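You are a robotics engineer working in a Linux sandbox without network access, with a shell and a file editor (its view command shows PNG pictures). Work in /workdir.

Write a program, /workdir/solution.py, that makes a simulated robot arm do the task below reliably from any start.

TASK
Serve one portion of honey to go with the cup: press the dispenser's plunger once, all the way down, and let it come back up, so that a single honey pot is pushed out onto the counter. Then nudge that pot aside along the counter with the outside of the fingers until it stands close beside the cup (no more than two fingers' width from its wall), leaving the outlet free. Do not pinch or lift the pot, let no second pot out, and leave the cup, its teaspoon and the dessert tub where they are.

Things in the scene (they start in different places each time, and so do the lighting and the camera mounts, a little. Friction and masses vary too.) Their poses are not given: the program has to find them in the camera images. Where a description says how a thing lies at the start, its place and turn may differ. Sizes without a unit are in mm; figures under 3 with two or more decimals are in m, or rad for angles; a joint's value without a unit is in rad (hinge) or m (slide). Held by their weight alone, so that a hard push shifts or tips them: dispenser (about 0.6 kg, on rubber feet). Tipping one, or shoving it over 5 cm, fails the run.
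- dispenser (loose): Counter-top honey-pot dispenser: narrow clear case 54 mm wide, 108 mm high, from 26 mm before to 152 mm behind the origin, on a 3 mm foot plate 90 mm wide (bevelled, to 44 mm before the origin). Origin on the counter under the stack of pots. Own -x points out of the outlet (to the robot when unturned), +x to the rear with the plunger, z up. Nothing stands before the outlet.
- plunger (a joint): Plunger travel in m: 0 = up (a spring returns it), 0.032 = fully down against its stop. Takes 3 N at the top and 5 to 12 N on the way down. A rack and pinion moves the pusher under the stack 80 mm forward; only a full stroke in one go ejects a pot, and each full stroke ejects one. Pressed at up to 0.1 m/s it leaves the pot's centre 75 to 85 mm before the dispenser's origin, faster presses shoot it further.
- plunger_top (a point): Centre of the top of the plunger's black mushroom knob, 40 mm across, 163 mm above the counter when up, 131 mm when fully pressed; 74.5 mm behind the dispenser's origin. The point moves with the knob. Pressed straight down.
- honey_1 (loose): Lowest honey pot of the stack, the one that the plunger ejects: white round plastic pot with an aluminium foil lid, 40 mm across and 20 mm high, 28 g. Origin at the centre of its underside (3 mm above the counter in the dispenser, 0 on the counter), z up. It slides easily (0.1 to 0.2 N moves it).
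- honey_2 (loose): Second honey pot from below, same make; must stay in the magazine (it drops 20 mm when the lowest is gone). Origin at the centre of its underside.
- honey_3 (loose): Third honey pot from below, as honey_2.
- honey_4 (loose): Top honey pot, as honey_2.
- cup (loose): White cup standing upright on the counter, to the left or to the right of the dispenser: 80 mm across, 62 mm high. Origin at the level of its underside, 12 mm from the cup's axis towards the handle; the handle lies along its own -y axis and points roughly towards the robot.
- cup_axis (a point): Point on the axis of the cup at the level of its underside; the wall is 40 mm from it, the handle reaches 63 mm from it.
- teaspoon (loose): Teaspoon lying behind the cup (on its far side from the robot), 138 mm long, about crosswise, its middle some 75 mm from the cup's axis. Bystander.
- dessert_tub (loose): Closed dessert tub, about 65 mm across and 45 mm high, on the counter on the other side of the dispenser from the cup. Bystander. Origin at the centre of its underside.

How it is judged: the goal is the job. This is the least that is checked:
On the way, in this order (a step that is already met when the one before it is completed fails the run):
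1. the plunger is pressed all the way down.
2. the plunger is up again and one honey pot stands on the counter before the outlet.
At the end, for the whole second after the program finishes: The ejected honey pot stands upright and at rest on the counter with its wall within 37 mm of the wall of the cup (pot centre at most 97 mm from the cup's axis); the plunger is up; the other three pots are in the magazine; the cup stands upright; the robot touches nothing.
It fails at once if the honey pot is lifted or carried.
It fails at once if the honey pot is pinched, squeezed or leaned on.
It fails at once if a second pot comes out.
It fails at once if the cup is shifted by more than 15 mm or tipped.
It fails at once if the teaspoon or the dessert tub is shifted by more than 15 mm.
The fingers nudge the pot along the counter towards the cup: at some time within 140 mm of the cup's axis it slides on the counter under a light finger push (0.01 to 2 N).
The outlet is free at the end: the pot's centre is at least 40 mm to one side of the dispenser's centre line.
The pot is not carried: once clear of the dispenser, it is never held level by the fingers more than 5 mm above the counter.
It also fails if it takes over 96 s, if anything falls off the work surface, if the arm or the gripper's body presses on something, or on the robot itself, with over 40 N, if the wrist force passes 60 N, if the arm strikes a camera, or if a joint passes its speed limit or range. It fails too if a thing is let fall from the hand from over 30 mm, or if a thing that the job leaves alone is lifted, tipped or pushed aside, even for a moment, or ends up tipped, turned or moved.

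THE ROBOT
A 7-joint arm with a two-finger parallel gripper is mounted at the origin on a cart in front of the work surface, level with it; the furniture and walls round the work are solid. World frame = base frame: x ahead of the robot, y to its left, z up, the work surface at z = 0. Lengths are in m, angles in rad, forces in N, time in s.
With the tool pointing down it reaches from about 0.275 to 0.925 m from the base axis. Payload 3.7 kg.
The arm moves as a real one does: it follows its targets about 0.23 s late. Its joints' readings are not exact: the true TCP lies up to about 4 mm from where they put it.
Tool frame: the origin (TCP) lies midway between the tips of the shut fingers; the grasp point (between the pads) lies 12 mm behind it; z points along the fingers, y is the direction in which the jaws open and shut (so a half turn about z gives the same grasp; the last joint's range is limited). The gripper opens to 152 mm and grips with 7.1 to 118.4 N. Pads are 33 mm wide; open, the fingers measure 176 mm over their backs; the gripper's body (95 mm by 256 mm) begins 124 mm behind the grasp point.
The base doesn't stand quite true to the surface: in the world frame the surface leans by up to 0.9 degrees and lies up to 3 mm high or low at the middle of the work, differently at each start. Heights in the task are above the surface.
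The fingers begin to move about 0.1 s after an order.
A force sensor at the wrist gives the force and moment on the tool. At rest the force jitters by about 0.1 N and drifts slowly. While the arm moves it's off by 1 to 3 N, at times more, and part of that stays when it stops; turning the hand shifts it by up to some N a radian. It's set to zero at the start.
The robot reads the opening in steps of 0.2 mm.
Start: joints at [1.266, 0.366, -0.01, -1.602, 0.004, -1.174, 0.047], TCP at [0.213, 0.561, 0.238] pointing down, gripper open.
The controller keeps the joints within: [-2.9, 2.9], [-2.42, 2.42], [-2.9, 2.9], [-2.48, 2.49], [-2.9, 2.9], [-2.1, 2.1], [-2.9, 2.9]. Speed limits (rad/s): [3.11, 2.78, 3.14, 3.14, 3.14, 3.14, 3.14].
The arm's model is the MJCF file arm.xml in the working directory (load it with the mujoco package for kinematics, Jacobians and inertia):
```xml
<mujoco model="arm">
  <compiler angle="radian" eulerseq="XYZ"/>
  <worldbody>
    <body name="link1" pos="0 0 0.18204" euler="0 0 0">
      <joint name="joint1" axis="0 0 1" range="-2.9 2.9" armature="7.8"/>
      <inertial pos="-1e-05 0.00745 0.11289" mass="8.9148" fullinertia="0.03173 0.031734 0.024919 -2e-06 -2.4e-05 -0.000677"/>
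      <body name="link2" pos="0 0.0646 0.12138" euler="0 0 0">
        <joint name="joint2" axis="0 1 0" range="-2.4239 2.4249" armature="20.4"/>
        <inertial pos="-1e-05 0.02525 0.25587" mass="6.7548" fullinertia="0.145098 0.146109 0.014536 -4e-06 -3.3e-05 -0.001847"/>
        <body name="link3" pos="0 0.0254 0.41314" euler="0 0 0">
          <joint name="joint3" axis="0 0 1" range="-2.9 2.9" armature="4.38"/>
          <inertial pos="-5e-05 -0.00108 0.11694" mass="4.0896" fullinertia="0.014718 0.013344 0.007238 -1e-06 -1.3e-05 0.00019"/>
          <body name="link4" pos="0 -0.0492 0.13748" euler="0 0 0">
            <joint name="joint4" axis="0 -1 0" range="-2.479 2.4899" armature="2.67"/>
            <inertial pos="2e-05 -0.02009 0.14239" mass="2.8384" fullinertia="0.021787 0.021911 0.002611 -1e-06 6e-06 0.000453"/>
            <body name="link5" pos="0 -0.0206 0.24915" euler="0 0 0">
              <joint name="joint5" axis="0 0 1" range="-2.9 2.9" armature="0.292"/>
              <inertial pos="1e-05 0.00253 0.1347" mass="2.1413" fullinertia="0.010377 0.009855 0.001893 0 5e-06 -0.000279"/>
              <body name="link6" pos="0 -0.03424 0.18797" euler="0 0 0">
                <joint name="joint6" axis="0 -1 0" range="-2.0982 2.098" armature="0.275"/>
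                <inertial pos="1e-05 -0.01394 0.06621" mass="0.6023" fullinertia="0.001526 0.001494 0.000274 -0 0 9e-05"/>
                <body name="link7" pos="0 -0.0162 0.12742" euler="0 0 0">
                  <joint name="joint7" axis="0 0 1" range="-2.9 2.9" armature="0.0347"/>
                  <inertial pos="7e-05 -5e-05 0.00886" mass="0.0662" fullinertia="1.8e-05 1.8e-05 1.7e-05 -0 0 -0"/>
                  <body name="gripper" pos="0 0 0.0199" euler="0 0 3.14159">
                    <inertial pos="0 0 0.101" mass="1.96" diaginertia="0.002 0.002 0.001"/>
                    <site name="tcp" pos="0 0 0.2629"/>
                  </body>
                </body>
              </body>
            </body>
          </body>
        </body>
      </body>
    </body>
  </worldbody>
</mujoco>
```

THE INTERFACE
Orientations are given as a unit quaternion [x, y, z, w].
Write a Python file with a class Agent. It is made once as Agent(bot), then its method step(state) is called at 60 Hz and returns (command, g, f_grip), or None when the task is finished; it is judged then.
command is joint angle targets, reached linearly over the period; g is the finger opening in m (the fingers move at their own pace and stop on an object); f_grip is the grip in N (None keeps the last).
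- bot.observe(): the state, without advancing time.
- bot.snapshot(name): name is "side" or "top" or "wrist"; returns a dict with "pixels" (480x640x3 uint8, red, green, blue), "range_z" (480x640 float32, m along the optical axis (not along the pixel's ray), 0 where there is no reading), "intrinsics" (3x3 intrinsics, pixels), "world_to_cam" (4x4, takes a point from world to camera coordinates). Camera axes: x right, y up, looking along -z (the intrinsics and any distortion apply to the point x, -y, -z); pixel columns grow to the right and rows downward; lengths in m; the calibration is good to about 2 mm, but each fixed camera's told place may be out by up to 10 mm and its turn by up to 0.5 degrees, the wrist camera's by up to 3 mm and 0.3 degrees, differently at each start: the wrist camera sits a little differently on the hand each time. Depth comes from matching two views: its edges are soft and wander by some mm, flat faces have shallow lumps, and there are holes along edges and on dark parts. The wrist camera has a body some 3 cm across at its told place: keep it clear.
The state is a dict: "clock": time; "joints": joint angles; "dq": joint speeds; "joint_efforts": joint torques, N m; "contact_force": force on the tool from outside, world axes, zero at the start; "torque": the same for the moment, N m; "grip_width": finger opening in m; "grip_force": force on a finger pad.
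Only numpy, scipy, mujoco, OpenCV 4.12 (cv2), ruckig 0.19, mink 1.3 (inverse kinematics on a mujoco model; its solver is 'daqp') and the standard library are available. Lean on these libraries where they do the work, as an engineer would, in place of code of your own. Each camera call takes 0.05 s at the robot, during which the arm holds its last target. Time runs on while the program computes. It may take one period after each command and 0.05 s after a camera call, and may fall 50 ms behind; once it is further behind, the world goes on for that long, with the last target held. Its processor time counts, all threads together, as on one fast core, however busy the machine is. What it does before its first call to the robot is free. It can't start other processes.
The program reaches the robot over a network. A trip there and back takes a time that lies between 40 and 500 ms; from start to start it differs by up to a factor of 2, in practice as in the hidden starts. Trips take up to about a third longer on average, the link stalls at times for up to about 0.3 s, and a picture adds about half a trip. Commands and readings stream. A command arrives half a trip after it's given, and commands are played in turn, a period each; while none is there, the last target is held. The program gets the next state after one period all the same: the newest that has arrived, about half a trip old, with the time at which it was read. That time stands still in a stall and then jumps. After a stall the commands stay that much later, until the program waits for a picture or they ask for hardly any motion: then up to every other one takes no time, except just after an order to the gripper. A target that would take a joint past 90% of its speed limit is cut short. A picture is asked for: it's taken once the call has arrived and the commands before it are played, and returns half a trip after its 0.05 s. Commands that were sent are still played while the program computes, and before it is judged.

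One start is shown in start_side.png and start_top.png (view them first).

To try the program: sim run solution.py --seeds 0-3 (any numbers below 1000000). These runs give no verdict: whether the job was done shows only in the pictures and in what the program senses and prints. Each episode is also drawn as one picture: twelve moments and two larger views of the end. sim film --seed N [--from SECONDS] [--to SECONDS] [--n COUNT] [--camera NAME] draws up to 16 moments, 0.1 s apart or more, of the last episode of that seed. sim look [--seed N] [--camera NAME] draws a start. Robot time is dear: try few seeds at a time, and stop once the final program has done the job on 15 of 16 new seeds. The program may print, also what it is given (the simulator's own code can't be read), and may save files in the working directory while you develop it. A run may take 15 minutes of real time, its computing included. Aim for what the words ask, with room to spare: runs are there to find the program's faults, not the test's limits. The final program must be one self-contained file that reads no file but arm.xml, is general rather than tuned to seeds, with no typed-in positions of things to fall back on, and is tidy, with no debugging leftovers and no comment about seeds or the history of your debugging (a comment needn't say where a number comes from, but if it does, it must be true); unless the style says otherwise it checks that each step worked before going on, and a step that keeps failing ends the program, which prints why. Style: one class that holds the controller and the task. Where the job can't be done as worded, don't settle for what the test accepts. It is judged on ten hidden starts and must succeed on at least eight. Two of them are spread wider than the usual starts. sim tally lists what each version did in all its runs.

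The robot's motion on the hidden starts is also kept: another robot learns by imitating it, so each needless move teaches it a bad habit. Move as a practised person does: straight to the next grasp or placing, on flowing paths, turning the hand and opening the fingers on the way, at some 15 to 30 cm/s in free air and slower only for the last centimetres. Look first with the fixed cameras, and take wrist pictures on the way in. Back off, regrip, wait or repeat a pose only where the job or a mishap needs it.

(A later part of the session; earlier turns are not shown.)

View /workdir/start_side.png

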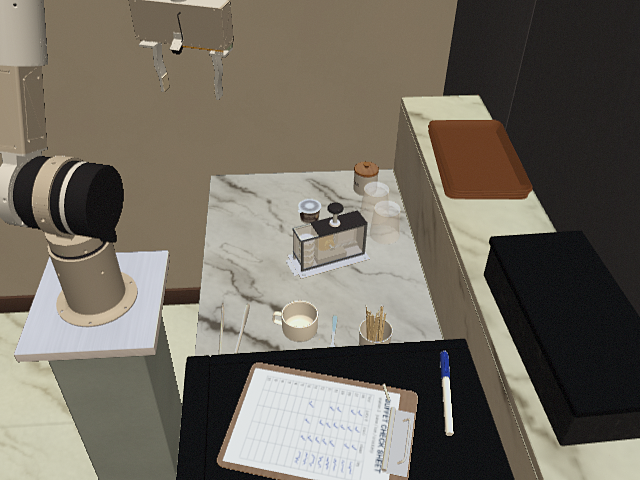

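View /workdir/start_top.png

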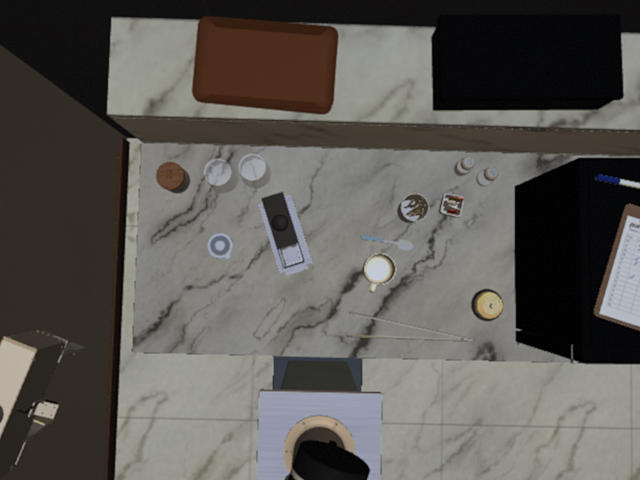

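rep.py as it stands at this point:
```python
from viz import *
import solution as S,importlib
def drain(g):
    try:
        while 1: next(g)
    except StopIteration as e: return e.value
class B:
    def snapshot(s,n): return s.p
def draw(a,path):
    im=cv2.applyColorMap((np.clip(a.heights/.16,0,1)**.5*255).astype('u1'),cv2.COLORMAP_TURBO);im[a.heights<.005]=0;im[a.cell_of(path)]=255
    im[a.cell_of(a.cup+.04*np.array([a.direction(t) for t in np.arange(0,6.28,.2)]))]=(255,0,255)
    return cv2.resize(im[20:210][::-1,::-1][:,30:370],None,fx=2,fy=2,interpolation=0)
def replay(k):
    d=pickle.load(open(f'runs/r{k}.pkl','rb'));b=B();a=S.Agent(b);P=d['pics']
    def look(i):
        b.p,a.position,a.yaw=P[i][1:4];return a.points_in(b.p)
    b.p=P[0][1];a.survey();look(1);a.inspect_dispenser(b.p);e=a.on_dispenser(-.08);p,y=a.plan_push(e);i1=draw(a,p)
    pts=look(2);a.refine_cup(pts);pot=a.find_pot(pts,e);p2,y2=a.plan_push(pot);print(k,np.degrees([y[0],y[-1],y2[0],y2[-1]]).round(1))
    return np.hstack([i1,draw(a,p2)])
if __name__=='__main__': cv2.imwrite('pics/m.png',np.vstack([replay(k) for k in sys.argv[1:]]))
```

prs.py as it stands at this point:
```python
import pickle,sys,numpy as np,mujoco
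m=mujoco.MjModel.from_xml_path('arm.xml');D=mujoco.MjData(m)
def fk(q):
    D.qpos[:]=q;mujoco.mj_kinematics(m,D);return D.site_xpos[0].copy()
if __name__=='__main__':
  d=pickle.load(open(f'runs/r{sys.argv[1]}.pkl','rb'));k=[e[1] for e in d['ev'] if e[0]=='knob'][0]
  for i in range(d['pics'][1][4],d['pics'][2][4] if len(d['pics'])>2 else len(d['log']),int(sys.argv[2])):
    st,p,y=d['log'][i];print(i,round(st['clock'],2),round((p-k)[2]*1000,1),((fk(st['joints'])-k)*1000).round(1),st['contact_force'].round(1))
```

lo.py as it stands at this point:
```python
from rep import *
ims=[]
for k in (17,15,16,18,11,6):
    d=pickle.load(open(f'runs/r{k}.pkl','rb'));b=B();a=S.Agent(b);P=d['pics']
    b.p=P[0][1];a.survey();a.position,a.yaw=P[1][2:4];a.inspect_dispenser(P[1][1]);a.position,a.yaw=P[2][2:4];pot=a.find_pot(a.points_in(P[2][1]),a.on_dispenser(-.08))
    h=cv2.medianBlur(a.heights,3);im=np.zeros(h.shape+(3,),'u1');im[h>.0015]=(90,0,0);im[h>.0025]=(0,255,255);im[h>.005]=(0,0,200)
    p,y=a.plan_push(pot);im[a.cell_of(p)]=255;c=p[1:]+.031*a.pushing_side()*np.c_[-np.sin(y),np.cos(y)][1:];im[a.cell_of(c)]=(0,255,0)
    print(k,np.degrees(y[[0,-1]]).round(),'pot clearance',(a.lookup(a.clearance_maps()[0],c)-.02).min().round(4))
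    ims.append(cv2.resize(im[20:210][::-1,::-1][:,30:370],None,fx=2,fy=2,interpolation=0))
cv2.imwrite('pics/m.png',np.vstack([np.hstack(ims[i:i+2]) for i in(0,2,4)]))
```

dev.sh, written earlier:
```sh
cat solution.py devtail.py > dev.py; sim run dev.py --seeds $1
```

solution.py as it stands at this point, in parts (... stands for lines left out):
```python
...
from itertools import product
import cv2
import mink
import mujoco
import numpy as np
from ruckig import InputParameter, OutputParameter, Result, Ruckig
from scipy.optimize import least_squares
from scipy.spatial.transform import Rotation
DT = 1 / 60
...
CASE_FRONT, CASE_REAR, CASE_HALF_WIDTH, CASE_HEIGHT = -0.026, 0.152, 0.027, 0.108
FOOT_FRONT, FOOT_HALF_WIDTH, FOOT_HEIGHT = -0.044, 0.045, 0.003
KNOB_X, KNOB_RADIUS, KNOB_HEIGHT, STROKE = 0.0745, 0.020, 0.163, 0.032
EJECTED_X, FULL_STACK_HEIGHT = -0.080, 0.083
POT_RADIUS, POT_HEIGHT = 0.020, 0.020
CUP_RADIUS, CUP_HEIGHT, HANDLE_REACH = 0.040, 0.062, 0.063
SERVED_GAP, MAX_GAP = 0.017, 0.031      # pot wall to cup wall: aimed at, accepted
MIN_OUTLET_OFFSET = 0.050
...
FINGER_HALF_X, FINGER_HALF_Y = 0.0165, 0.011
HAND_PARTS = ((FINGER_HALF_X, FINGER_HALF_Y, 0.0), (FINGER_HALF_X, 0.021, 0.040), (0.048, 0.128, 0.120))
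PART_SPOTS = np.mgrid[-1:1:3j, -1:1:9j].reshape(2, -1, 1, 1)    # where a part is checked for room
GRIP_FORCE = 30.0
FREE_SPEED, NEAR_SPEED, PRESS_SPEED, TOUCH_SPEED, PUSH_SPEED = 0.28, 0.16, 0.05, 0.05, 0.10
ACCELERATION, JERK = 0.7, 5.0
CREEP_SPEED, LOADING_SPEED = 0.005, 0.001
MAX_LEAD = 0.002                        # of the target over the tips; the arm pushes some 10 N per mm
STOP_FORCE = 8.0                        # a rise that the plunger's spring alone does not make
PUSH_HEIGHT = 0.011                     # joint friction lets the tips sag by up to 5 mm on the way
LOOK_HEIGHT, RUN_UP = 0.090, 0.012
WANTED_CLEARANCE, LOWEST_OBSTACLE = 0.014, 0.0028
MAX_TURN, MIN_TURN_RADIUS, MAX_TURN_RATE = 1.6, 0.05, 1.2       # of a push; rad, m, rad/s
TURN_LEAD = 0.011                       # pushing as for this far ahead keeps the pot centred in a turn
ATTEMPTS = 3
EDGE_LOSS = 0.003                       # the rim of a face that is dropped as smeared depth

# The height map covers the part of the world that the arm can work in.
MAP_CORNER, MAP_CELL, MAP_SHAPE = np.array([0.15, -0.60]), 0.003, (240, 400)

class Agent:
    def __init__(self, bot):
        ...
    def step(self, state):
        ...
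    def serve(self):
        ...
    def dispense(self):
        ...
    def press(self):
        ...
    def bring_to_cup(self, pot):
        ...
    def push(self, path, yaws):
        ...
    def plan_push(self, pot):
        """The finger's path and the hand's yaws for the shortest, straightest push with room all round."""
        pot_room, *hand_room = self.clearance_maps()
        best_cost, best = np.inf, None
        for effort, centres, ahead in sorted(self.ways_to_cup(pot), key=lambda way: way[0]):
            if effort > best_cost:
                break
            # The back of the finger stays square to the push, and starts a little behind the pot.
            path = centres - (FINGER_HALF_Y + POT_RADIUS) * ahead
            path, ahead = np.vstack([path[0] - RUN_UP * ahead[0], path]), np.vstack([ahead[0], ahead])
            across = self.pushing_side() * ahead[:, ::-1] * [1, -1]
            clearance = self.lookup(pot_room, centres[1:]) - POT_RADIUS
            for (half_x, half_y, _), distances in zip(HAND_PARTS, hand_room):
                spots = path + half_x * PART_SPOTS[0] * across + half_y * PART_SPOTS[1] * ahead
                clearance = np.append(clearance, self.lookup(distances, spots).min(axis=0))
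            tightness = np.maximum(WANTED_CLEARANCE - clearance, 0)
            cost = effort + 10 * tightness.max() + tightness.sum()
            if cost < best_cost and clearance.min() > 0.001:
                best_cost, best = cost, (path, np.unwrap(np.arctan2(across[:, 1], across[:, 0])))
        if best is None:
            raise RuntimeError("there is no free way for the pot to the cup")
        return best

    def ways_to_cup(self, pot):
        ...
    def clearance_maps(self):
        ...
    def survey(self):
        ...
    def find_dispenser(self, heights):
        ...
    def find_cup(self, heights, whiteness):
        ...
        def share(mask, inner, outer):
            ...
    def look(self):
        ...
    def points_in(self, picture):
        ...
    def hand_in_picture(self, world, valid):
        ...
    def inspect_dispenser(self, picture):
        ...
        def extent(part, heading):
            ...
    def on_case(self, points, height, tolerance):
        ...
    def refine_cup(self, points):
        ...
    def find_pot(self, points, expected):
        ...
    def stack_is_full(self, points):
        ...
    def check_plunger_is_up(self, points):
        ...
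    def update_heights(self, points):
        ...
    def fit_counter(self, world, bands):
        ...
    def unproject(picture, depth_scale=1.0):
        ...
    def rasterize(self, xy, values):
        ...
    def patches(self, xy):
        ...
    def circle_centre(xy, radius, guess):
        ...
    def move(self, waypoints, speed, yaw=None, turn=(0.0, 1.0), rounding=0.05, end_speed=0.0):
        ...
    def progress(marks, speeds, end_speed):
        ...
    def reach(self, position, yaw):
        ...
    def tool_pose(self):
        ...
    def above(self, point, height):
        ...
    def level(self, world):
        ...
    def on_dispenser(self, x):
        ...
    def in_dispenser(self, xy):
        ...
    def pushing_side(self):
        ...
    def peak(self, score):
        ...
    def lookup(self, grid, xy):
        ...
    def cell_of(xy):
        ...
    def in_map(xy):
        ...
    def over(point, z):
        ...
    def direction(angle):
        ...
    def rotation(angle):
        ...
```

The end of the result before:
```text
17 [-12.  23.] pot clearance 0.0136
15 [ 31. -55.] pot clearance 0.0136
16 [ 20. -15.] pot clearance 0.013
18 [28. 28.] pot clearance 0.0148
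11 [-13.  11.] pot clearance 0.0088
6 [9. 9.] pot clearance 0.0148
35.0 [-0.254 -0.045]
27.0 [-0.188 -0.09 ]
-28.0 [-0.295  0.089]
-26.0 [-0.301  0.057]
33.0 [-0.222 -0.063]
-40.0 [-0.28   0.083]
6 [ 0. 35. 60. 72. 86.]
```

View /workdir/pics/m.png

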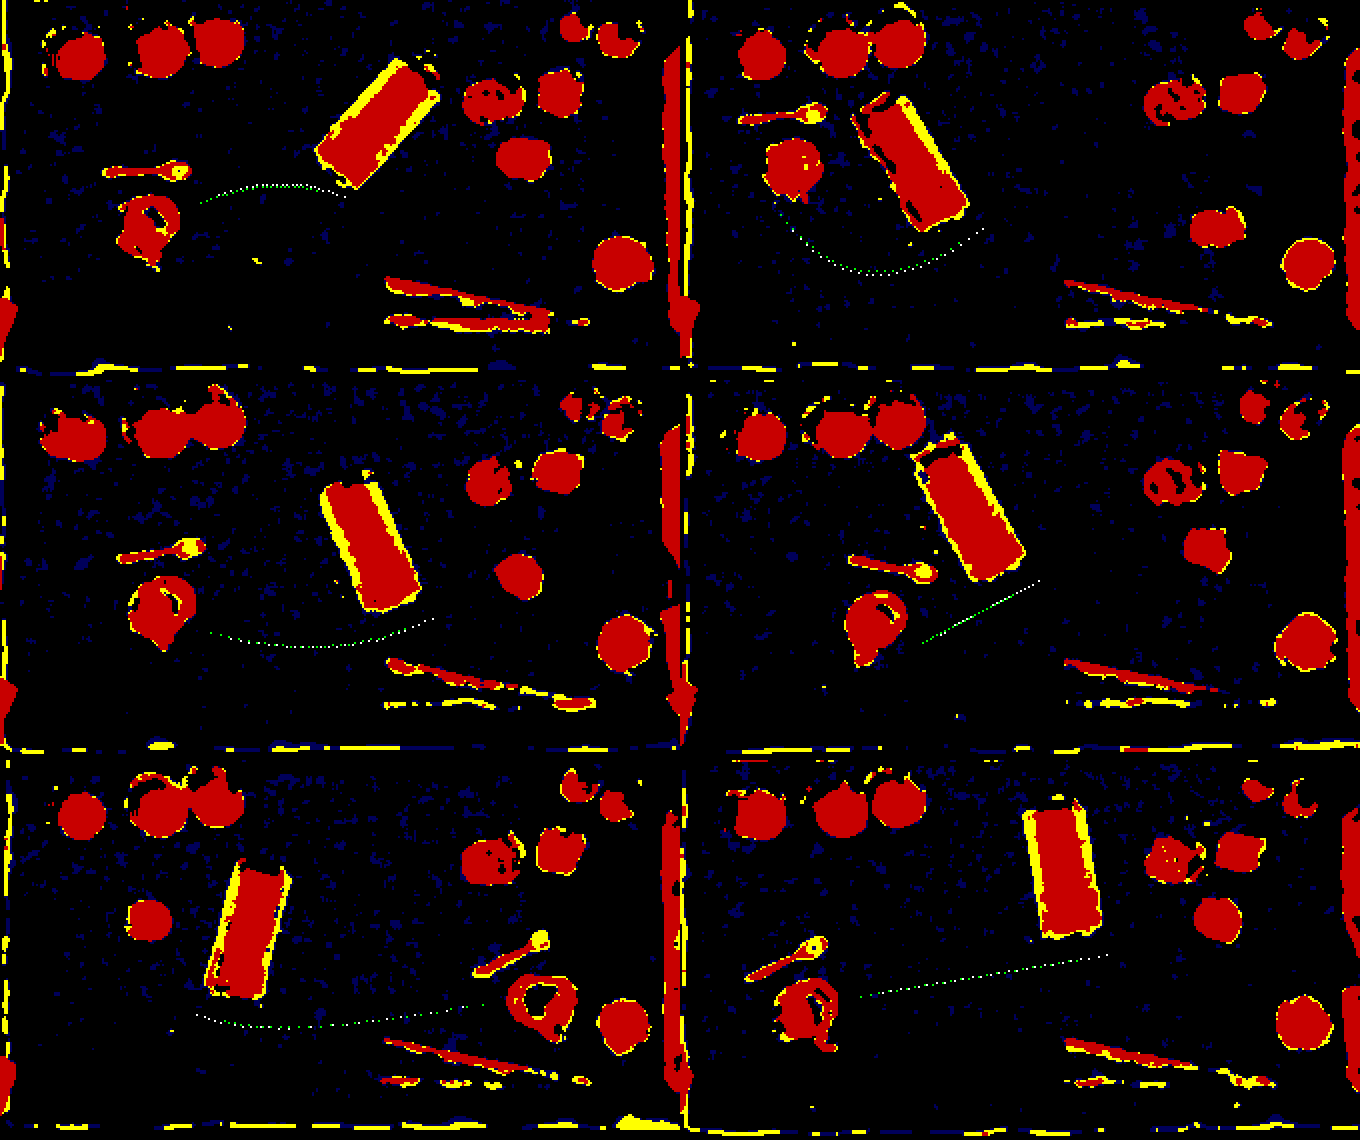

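```bash
cd /workdir; for s in 15 41; do sh dev.sh $s; done 2>&1 | grep -v "^1 run\|printed"; cat > cl.py <<'E'
from rep import *
from prs import m,D,mujoco
for k in sys.argv[1:]:
    d=pickle.load(open(f'runs/r{k}.pkl','rb'));b=B();a=S.Agent(b);P=d['pics']
    b.p=P[0][1];a.survey();a.position,a.yaw=P[1][2:4];a.inspect_dispenser(P[1][1])
    pts=np.array([(x,y*w,z) for x in(-.0165,0,.0165) for y in(-1,0,1) for z,w in((0,.011),(-.02,.011),(-.045,.011),(-.07,.018),(-.09,.021))]);best=9
    for st,_,_ in d['log'][P[2][4]-40:]:
        D.qpos[:]=st['joints'];mujoco.mj_kinematics(m,D);W=a.level(pts@D.site_xmat[0].reshape(3,3).T+D.site_xpos[0]);l=a.in_dispenser(W[:,:2])
        best=min(best,np.linalg.norm(np.maximum(np.c_[abs(l[:,0]-.063)-.089,abs(l[:,1])-.027,W[:,2]-.108],0),axis=1).min())
    def spoon(p):
        q=p[(np.linalg.norm(p[:,:2]-a.cup-[.075,0],axis=1)<.1)&(np.linalg.norm(p[:,:2]-a.cup,axis=1)>.05)&(p[:,2]>.003)&(p[:,2]<.013),:2];l=a.patches(q);q=q[l==np.bincount(l).argmax()];return (np.percentile(q,(1,99),axis=0).ravel()*1000).round()
    s0=spoon(a.points_in(P[1][1]));a.position,a.yaw=P[-1][2:4]
    print(k,'finger-case',round(best*1000,1),'spoon',s0,spoon(a.points_in(P[-1][1])))
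E
python cl.py 15 16 17 18 19 20
```

```text
seed 15: ran (17.11 s, 0.54 s of it while the program computed)
  peaks (forces smoothed over 0.04 s; joint_speed as a share of its limit): {'wrist_N': 21.66, 'joint_speed': 0.19}
    cup moved [ 8.8 -3.4]
    disp [ 0.55  -0.017] -41.5 shift [-0.002 -0.004] cup [0.446 0.279] [-0.274  0.154]
    yaws [-6.9 12.6]
    herr -2.4 stack 0.064 knob 3864 0.163
    cup moved [0. 0.]
    pot [-0.0781 -0.0001] err [ 1.9 -0.1]
    yaws [-6.  17.9]
    cup moved [0.1 0.3]
    pot [-0.2072  0.119 ] err [-1.2  1.6]
    Served: the pot stands 15 mm from the cup.
    dump 19
seed 15 drawn, picture: /workdir/pics/film_23_15.png
seed 41: ran (16.26 s, 0.39 s of it while the program computed)
  peaks (forces smoothed over 0.04 s; joint_speed as a share of its limit): {'wrist_N': 22.45, 'joint_speed': 0.19}
    cup moved [3. 9.]
    disp [0.523 0.021] 38.5 shift [ 0.007 -0.007] cup [ 0.464 -0.228] [-0.201 -0.158]
    yaws [7.4 7.4]
    herr -3.4 stack 0.064 knob 4030 0.163
    cup moved [ 0.8 -0.5]
    pot [-0.0778 -0.0002] err [ 2.2 -0.2]
    yaws [7. 7.]
    cup moved [ 1.6 -1.7]
    pot [-0.1436 -0.1069] err [-0.   0.5]
    Served: the pot stands 19 mm from the cup.
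    dump 20
seed 41 drawn, picture: /workdir/pics/film_24_41.png
15 finger-case 28.6 spoon [594. 290. 621. 418.] [592. 291. 620. 421.]
16 finger-case 36.9 spoon [506. 203. 539. 329.] [505. 204. 539. 332.]
17 finger-case 21.8 spoon [508. 224. 532. 351.] [499. 208. 530. 353.]
18 finger-case 35.0 spoon [478. 125. 512. 255.] [475. 125. 512. 254.]
19 finger-case 10.3 spoon [508. 224. 532. 351.] [506. 222. 531. 352.]
20 finger-case 13.5 spoon [ 497. -323.  552. -201.] [ 501. -323.  554. -202.]
```

```bash
cd /workdir; python - <<'E'
s=open('solution.py').read()
def rep(a,b):
    global s
    assert a in s,a; s=s.replace(a,b)
rep("self.lookup(distances, spots).min(axis=0))","self.lookup(distances, spots).min(axis=0) - HAND_STRAY)")
rep("WANTED_CLEARANCE, LOWEST_OBSTACLE = 0.014, 0.0028","WANTED_CLEARANCE, HAND_STRAY, LOWEST_OBSTACLE = 0.014, 0.003, 0.0028")
rep("# pushing as for this far ahead keeps the pot centred in a turn","# the hand turns this much early, which keeps the pot centred on it")
open('solution.py','w').write(s)
E
python lo.py; python -m pyflakes solution.py 2>/dev/null; awk 'length>120' solution.py; sim run solution.py --seeds 100-103 | grep -v printed;  sim run solution.py --seeds 104-107 | grep -v printed
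```

```text
17 [-18.  27.] pot clearance 0.0136
15 [ 38. -46.] pot clearance 0.007
16 [ 18. -17.] pot clearance 0.0124
18 [28. 28.] pot clearance 0.0148
11 [-13.  11.] pot clearance 0.0088
6 [9. 9.] pot clearance 0.0148
seed 100: ran (17.66 s, 0.37 s of it while the program computed)
  peaks (forces smoothed over 0.04 s; joint_speed as a share of its limit): {'wrist_N': 23.66, 'joint_speed': 0.2}
    Served: the pot stands 19 mm from the cup.
seed 101: ran (15.22 s, 0.33 s of it while the program computed)
  peaks (forces smoothed over 0.04 s; joint_speed as a share of its limit): {'wrist_N': 19.95, 'joint_speed': 0.21}
    Served: the pot stands 20 mm from the cup.
seed 102: ran (17.07 s, 0.39 s of it while the program computed)
  peaks (forces smoothed over 0.04 s; joint_speed as a share of its limit): {'wrist_N': 28.65, 'joint_speed': 0.2}
    Served: the pot stands 21 mm from the cup.
seed 103: ran (17.78 s, 0.42 s of it while the program computed)
  peaks (forces smoothed over 0.04 s; joint_speed as a share of its limit): {'wrist_N': 25.37, 'joint_speed': 0.19}
    Served: the pot stands 20 mm from the cup.
seed 100 drawn, picture: /workdir/pics/film_28_100.png
seed 101 drawn, picture: /workdir/pics/film_28_101.png
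seed 102 drawn, picture: /workdir/pics/film_28_102.png
seed 103 drawn, picture: /workdir/pics/film_28_103.png
4 run
seed 104: ran (16.66 s, 0.44 s of it while the program computed)
  peaks (forces smoothed over 0.04 s; joint_speed as a share of its limit): {'wrist_N': 22.2, 'joint_speed': 0.2}
    Served: the pot stands 19 mm from the cup.
seed 105: ran (15.48 s, 0.42 s of it while the program computed)
  peaks (forces smoothed over 0.04 s; joint_speed as a share of its limit): {'wrist_N': 20.88, 'joint_speed': 0.22}
    Served: the pot stands 22 mm from the cup.
seed 106: ran (17.14 s, 0.44 s of it while the program computed)
  peaks (forces smoothed over 0.04 s; joint_speed as a share of its limit): {'wrist_N': 22.21, 'joint_speed': 0.19}
    Served: the pot stands 21 mm from the cup.
seed 107: ran (15.99 s, 0.42 s of it while the program computed)
  peaks (forces smoothed over 0.04 s; joint_speed as a share of its limit): {'wrist_N': 22.6, 'joint_speed': 0.2}
    Served: the pot stands 19 mm from the cup.
seed 104 drawn, picture: /workdir/pics/film_32_104.png
seed 105 drawn, picture: /workdir/pics/film_32_105.png
seed 106 drawn, picture: /workdir/pics/film_32_106.png
seed 107 drawn, picture: /workdir/pics/film_32_107.png
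4 run
```

```bash
cd /workdir; sim run solution.py --seeds 108-111 | grep -v "printed\|drawn";  sim run solution.py --seeds 112-115 | grep -v "printed\|drawn"; python - <<'E'
import cv2,glob,numpy as np,subprocess
W=[];T=[]
for s in range(100,116):
    f=cv2.imread(glob.glob(f'pics/film_*_{s}.png')[0]);W.append(cv2.putText(cv2.resize(f[675:1010,:600],None,fx=.8,fy=.8,interpolation=cv2.INTER_AREA),str(s),(5,255),0,.8,(0,0,255),2))
    p=subprocess.run(f'sim look --seed {s} --camera top',shell=True,capture_output=True,text=True).stdout.split()[-1]
    a=cv2.resize(cv2.imread(p),(600,450),interpolation=cv2.INTER_AREA);b=f[675:1125,600:]
    g=lambda x:cv2.cvtColor(x,cv2.COLOR_BGR2GRAY)
    T.append(cv2.putText(cv2.resize(np.dstack([g(b),g(b),g(a)])[125:350,110:500],None,fx=1.25,fy=1.25),str(s),(5,270),0,.8,(0,255,255),2))
for n,L in(('m',W),('w',T)): cv2.imwrite(f'pics/{n}.png',np.vstack([np.hstack(L[i:i+4]) for i in range(0,16,4)]))
E
```

View /workdir/pics/m.png

View /workdir/pics/w.png

```text
seed 108: ran (17.02 s, 0.4 s of it while the program computed)
  peaks (forces smoothed over 0.04 s; joint_speed as a share of its limit): {'wrist_N': 21.7, 'joint_speed': 0.21}
    Served: the pot stands 18 mm from the cup.
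seed 109: ran (16.38 s, 0.33 s of it while the program computed)
  peaks (forces smoothed over 0.04 s; joint_speed as a share of its limit): {'wrist_N': 21.81, 'joint_speed': 0.2}
    Served: the pot stands 22 mm from the cup.
seed 110: ran (18.2 s, 0.47 s of it while the program computed)
  peaks (forces smoothed over 0.04 s; joint_speed as a share of its limit): {'wrist_N': 22.5, 'joint_speed': 0.21}
    Served: the pot stands 19 mm from the cup.
seed 111: ran (16.17 s, 0.39 s of it while the program computed)
  peaks (forces smoothed over 0.04 s; joint_speed as a share of its limit): {'wrist_N': 23.74, 'joint_speed': 0.21}
    Served: the pot stands 20 mm from the cup.
4 run
seed 112: ran (17.19 s, 0.4 s of it while the program computed)
  peaks (forces smoothed over 0.04 s; joint_speed as a share of its limit): {'wrist_N': 23.8, 'joint_speed': 0.35}
    Served: the pot stands 19 mm from the cup.
seed 113: ran (16.11 s, 0.46 s of it while the program computed)
  peaks (forces smoothed over 0.04 s; joint_speed as a share of its limit): {'wrist_N': 22.5, 'joint_speed': 0.29}
    Served: the pot stands 18 mm from the cup.
seed 114: ran (14.34 s, 0.37 s of it while the program computed)
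  peaks (forces smoothed over 0.04 s; joint_speed as a share of its limit): {'wrist_N': 21.72, 'joint_speed': 0.2}
    Served: the pot stands 20 mm from the cup.
seed 115: ran (15.57 s, 0.37 s of it while the program computed)
  peaks (forces smoothed over 0.04 s; joint_speed as a share of its limit): {'wrist_N': 24.55, 'joint_speed': 0.2}
    Served: the pot stands 19 mm from the cup.
4 run
```

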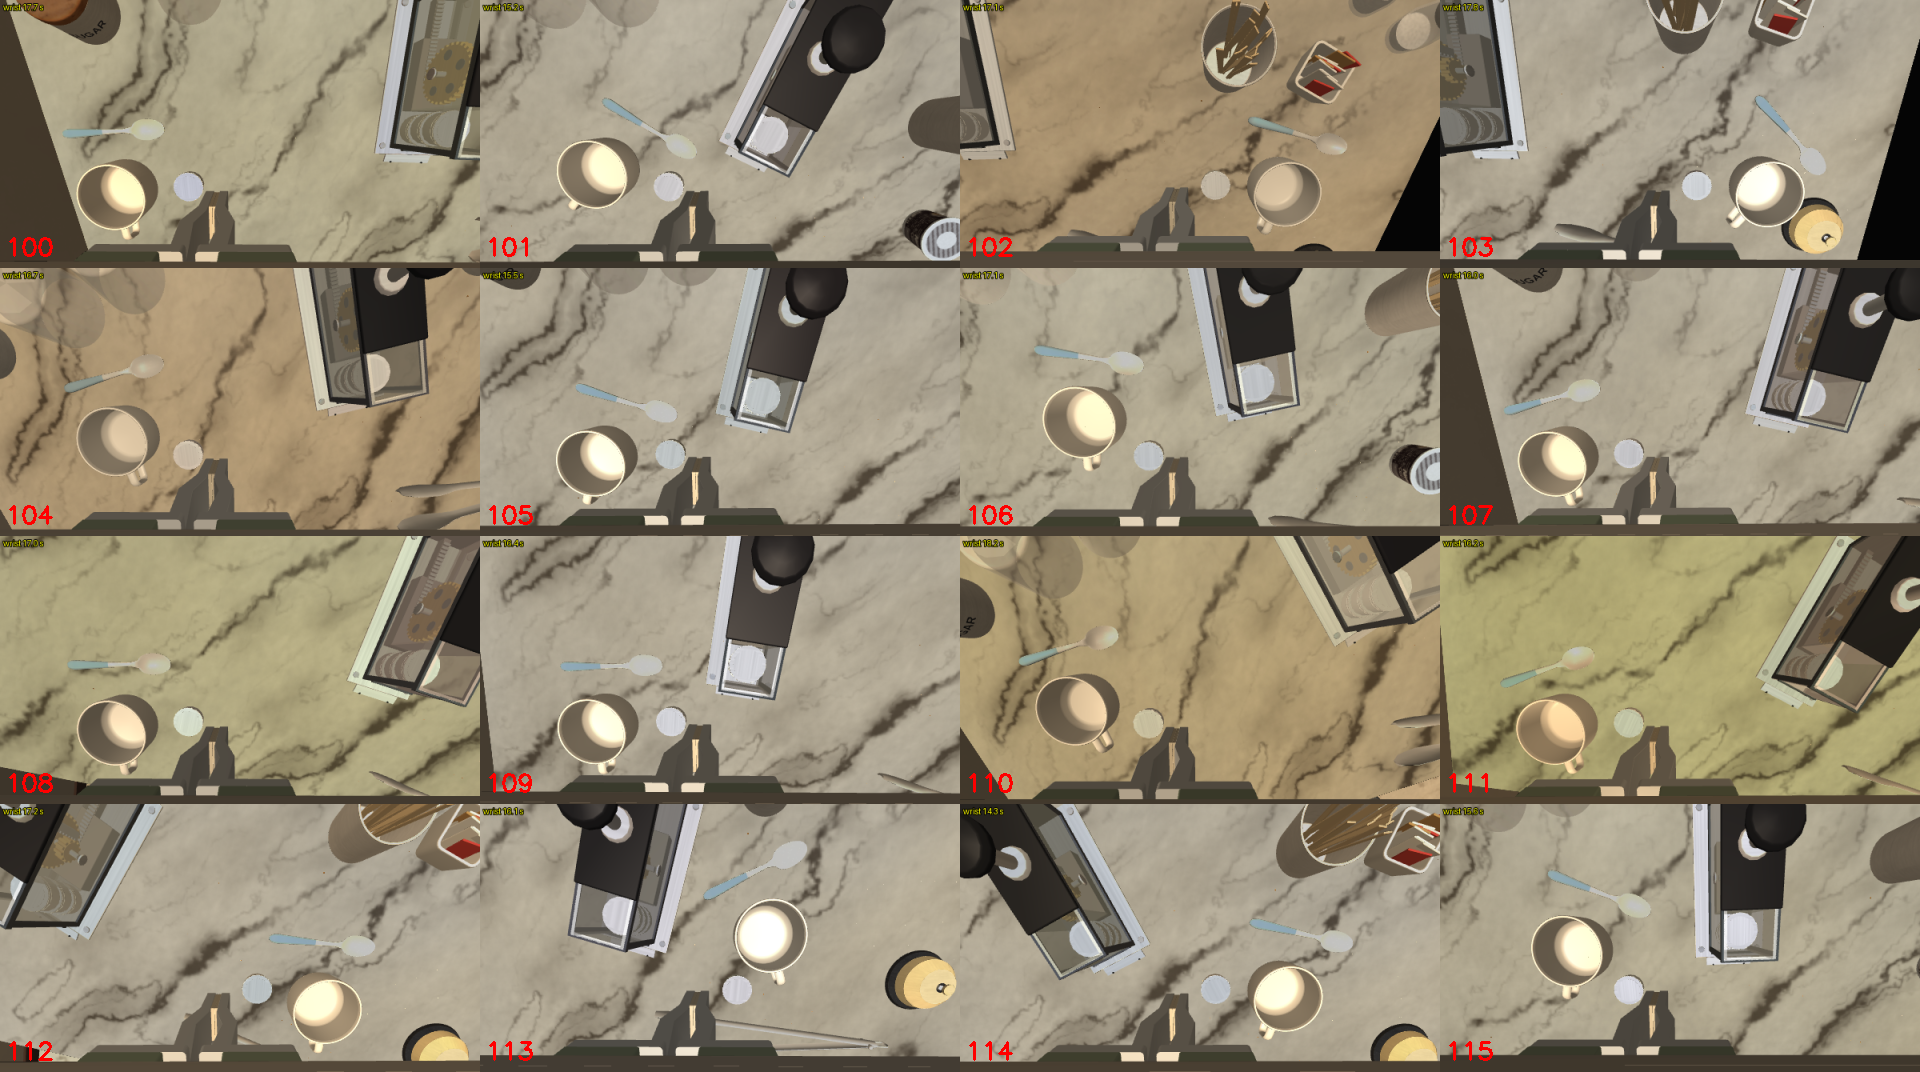

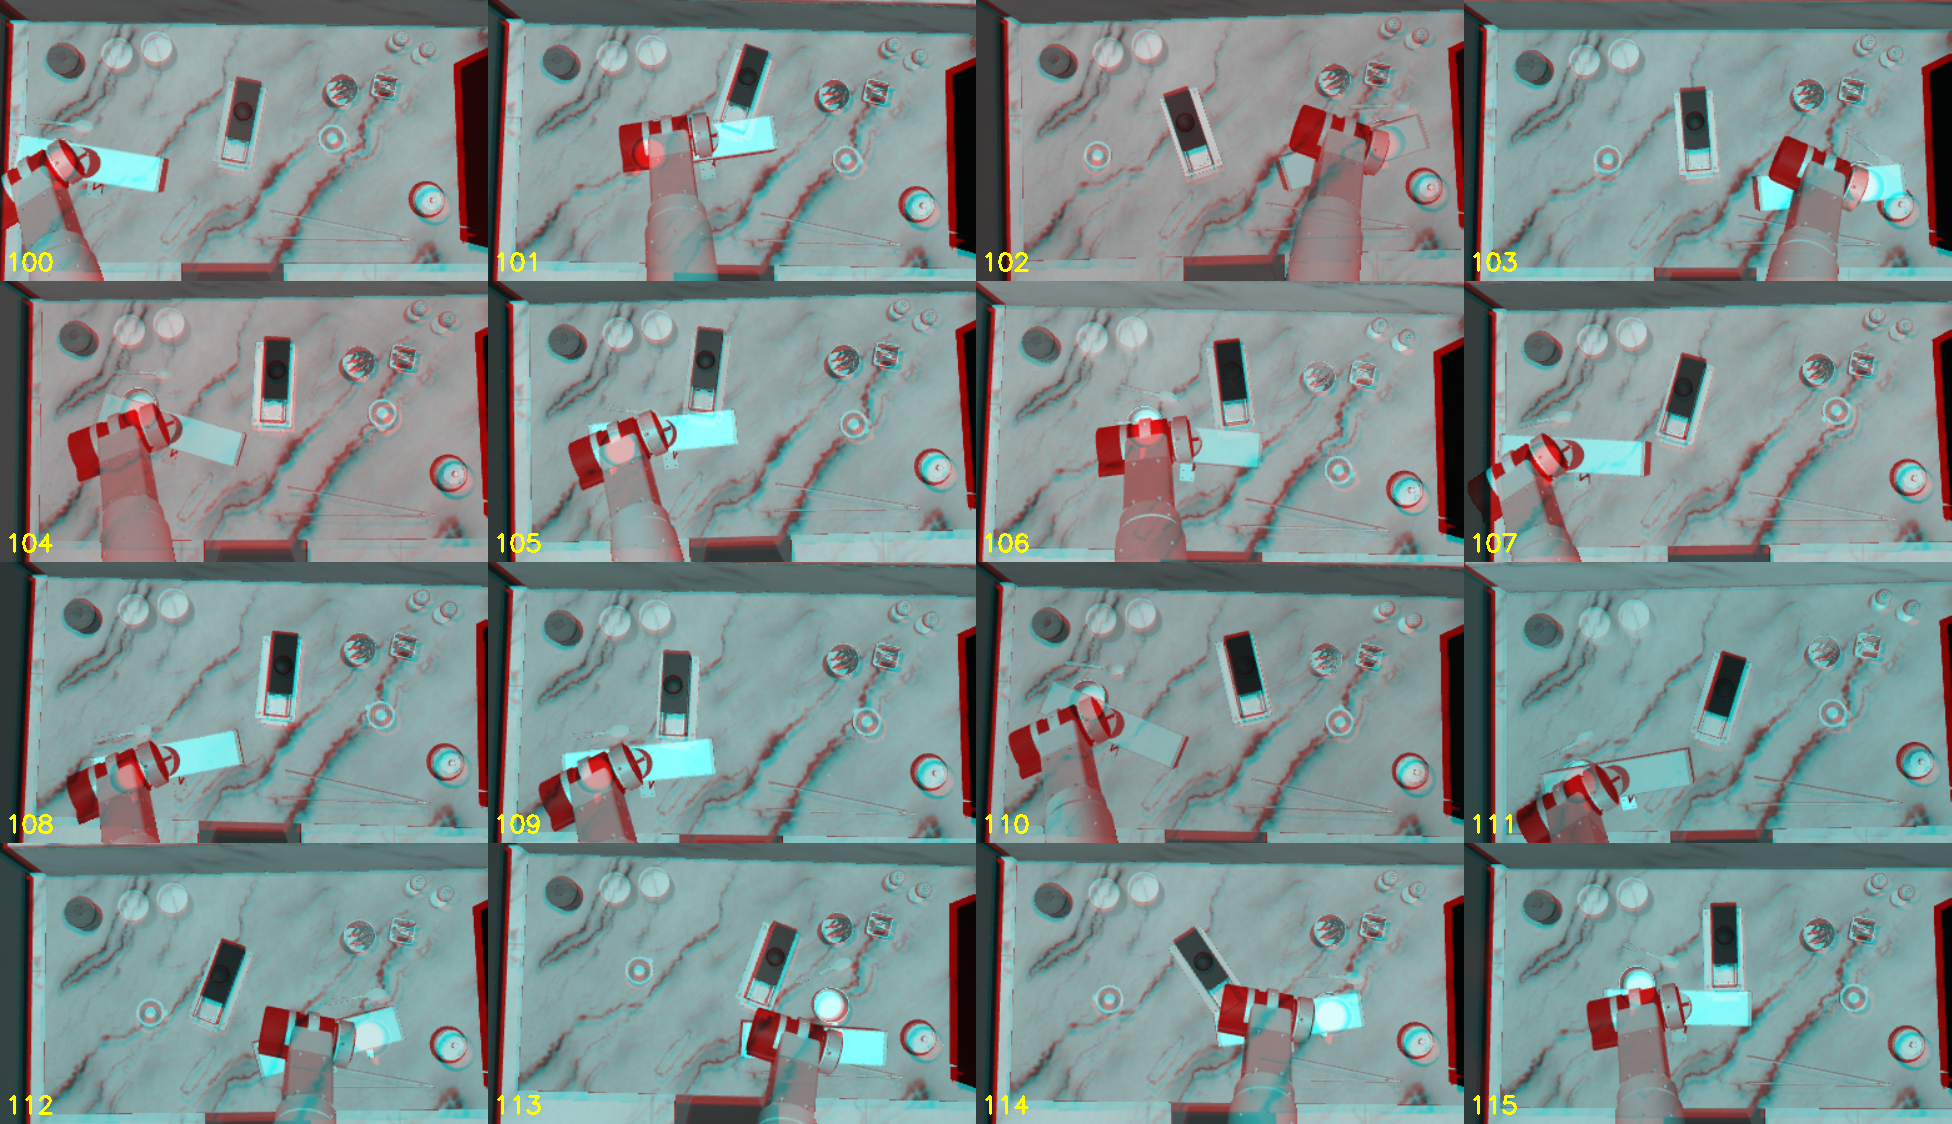

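```bash
cd /workdir; sim tally | tail -40; mkdir -p dev && mv probe*.py dev*.py dev.sh viz.py an1.py off0.py prs.py trk.py jt.py rep.py summ.py marg.py syn.py kn.py pt.py hd.py he.py lo.py cl.py data runs dev/; rm -rf __pycache__; ls; grep -n "print\|open(" solution.py; wc -l solution.py
```

```text
version 1, probe0.py: 2 runs, on seeds 1,3; peak wrist force 0 N, highest fall 0 mm, largest shift of a thing to be left alone 0 mm
version 2, probe1.py: 1 runs, on seeds 3; peak wrist force 2 N, highest fall 0 mm, largest shift of a thing to be left alone 0 mm
version 3, dev.py: 1 runs, on seeds 3; peak wrist force 45 N, highest fall 10 mm, largest shift of a thing to be left alone 0 mm
version 4, dev.py: 2 runs, on seeds 1-2; peak wrist force 21 N, highest fall 10 mm, largest shift of a thing to be left alone 0 mm
version 5, dev.py: 4 runs, on seeds 4-7; peak wrist force 36 N, highest fall 11 mm, largest shift of a thing to be left alone 0 mm
version 6, devA.py: 1 runs, on seeds 8; peak wrist force 24 N, highest fall 11 mm, largest shift of a thing to be left alone 0 mm
version 7, devB.py: 1 runs, on seeds 9; peak wrist force 23 N, highest fall 10 mm, largest shift of a thing to be left alone 0 mm
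version 8, dev.py: 1 runs, on seeds 8; peak wrist force 23 N, highest fall 11 mm, largest shift of a thing to be left alone 0 mm
version 9, dev.py: 5 runs, on seeds 8,12,30,35-36; peak wrist force 35 N, highest fall 11 mm, largest shift of a thing to be left alone 0 mm
version 10, dev.py: 4 runs, on seeds 8,14-15,35; peak wrist force 24 N, highest fall 11 mm, largest shift of a thing to be left alone 0 mm
version 11, dev.py: 2 runs, on seeds 15,41; peak wrist force 22 N, highest fall 11 mm, largest shift of a thing to be left alone 0 mm
version 12, solution.py as it stands: 16 runs, on seeds 100-115; peak wrist force 29 N, highest fall 11 mm, largest shift of a thing to be left alone 0 mm
arm.xml
dev
pics
solution.py
start_side.png
start_top.png
76:            print(f"Stopped: {reason}")
148:                print(f"Served: the pot stands {gap * 1000:.0f} mm from the cup.")
528 solution.py
```

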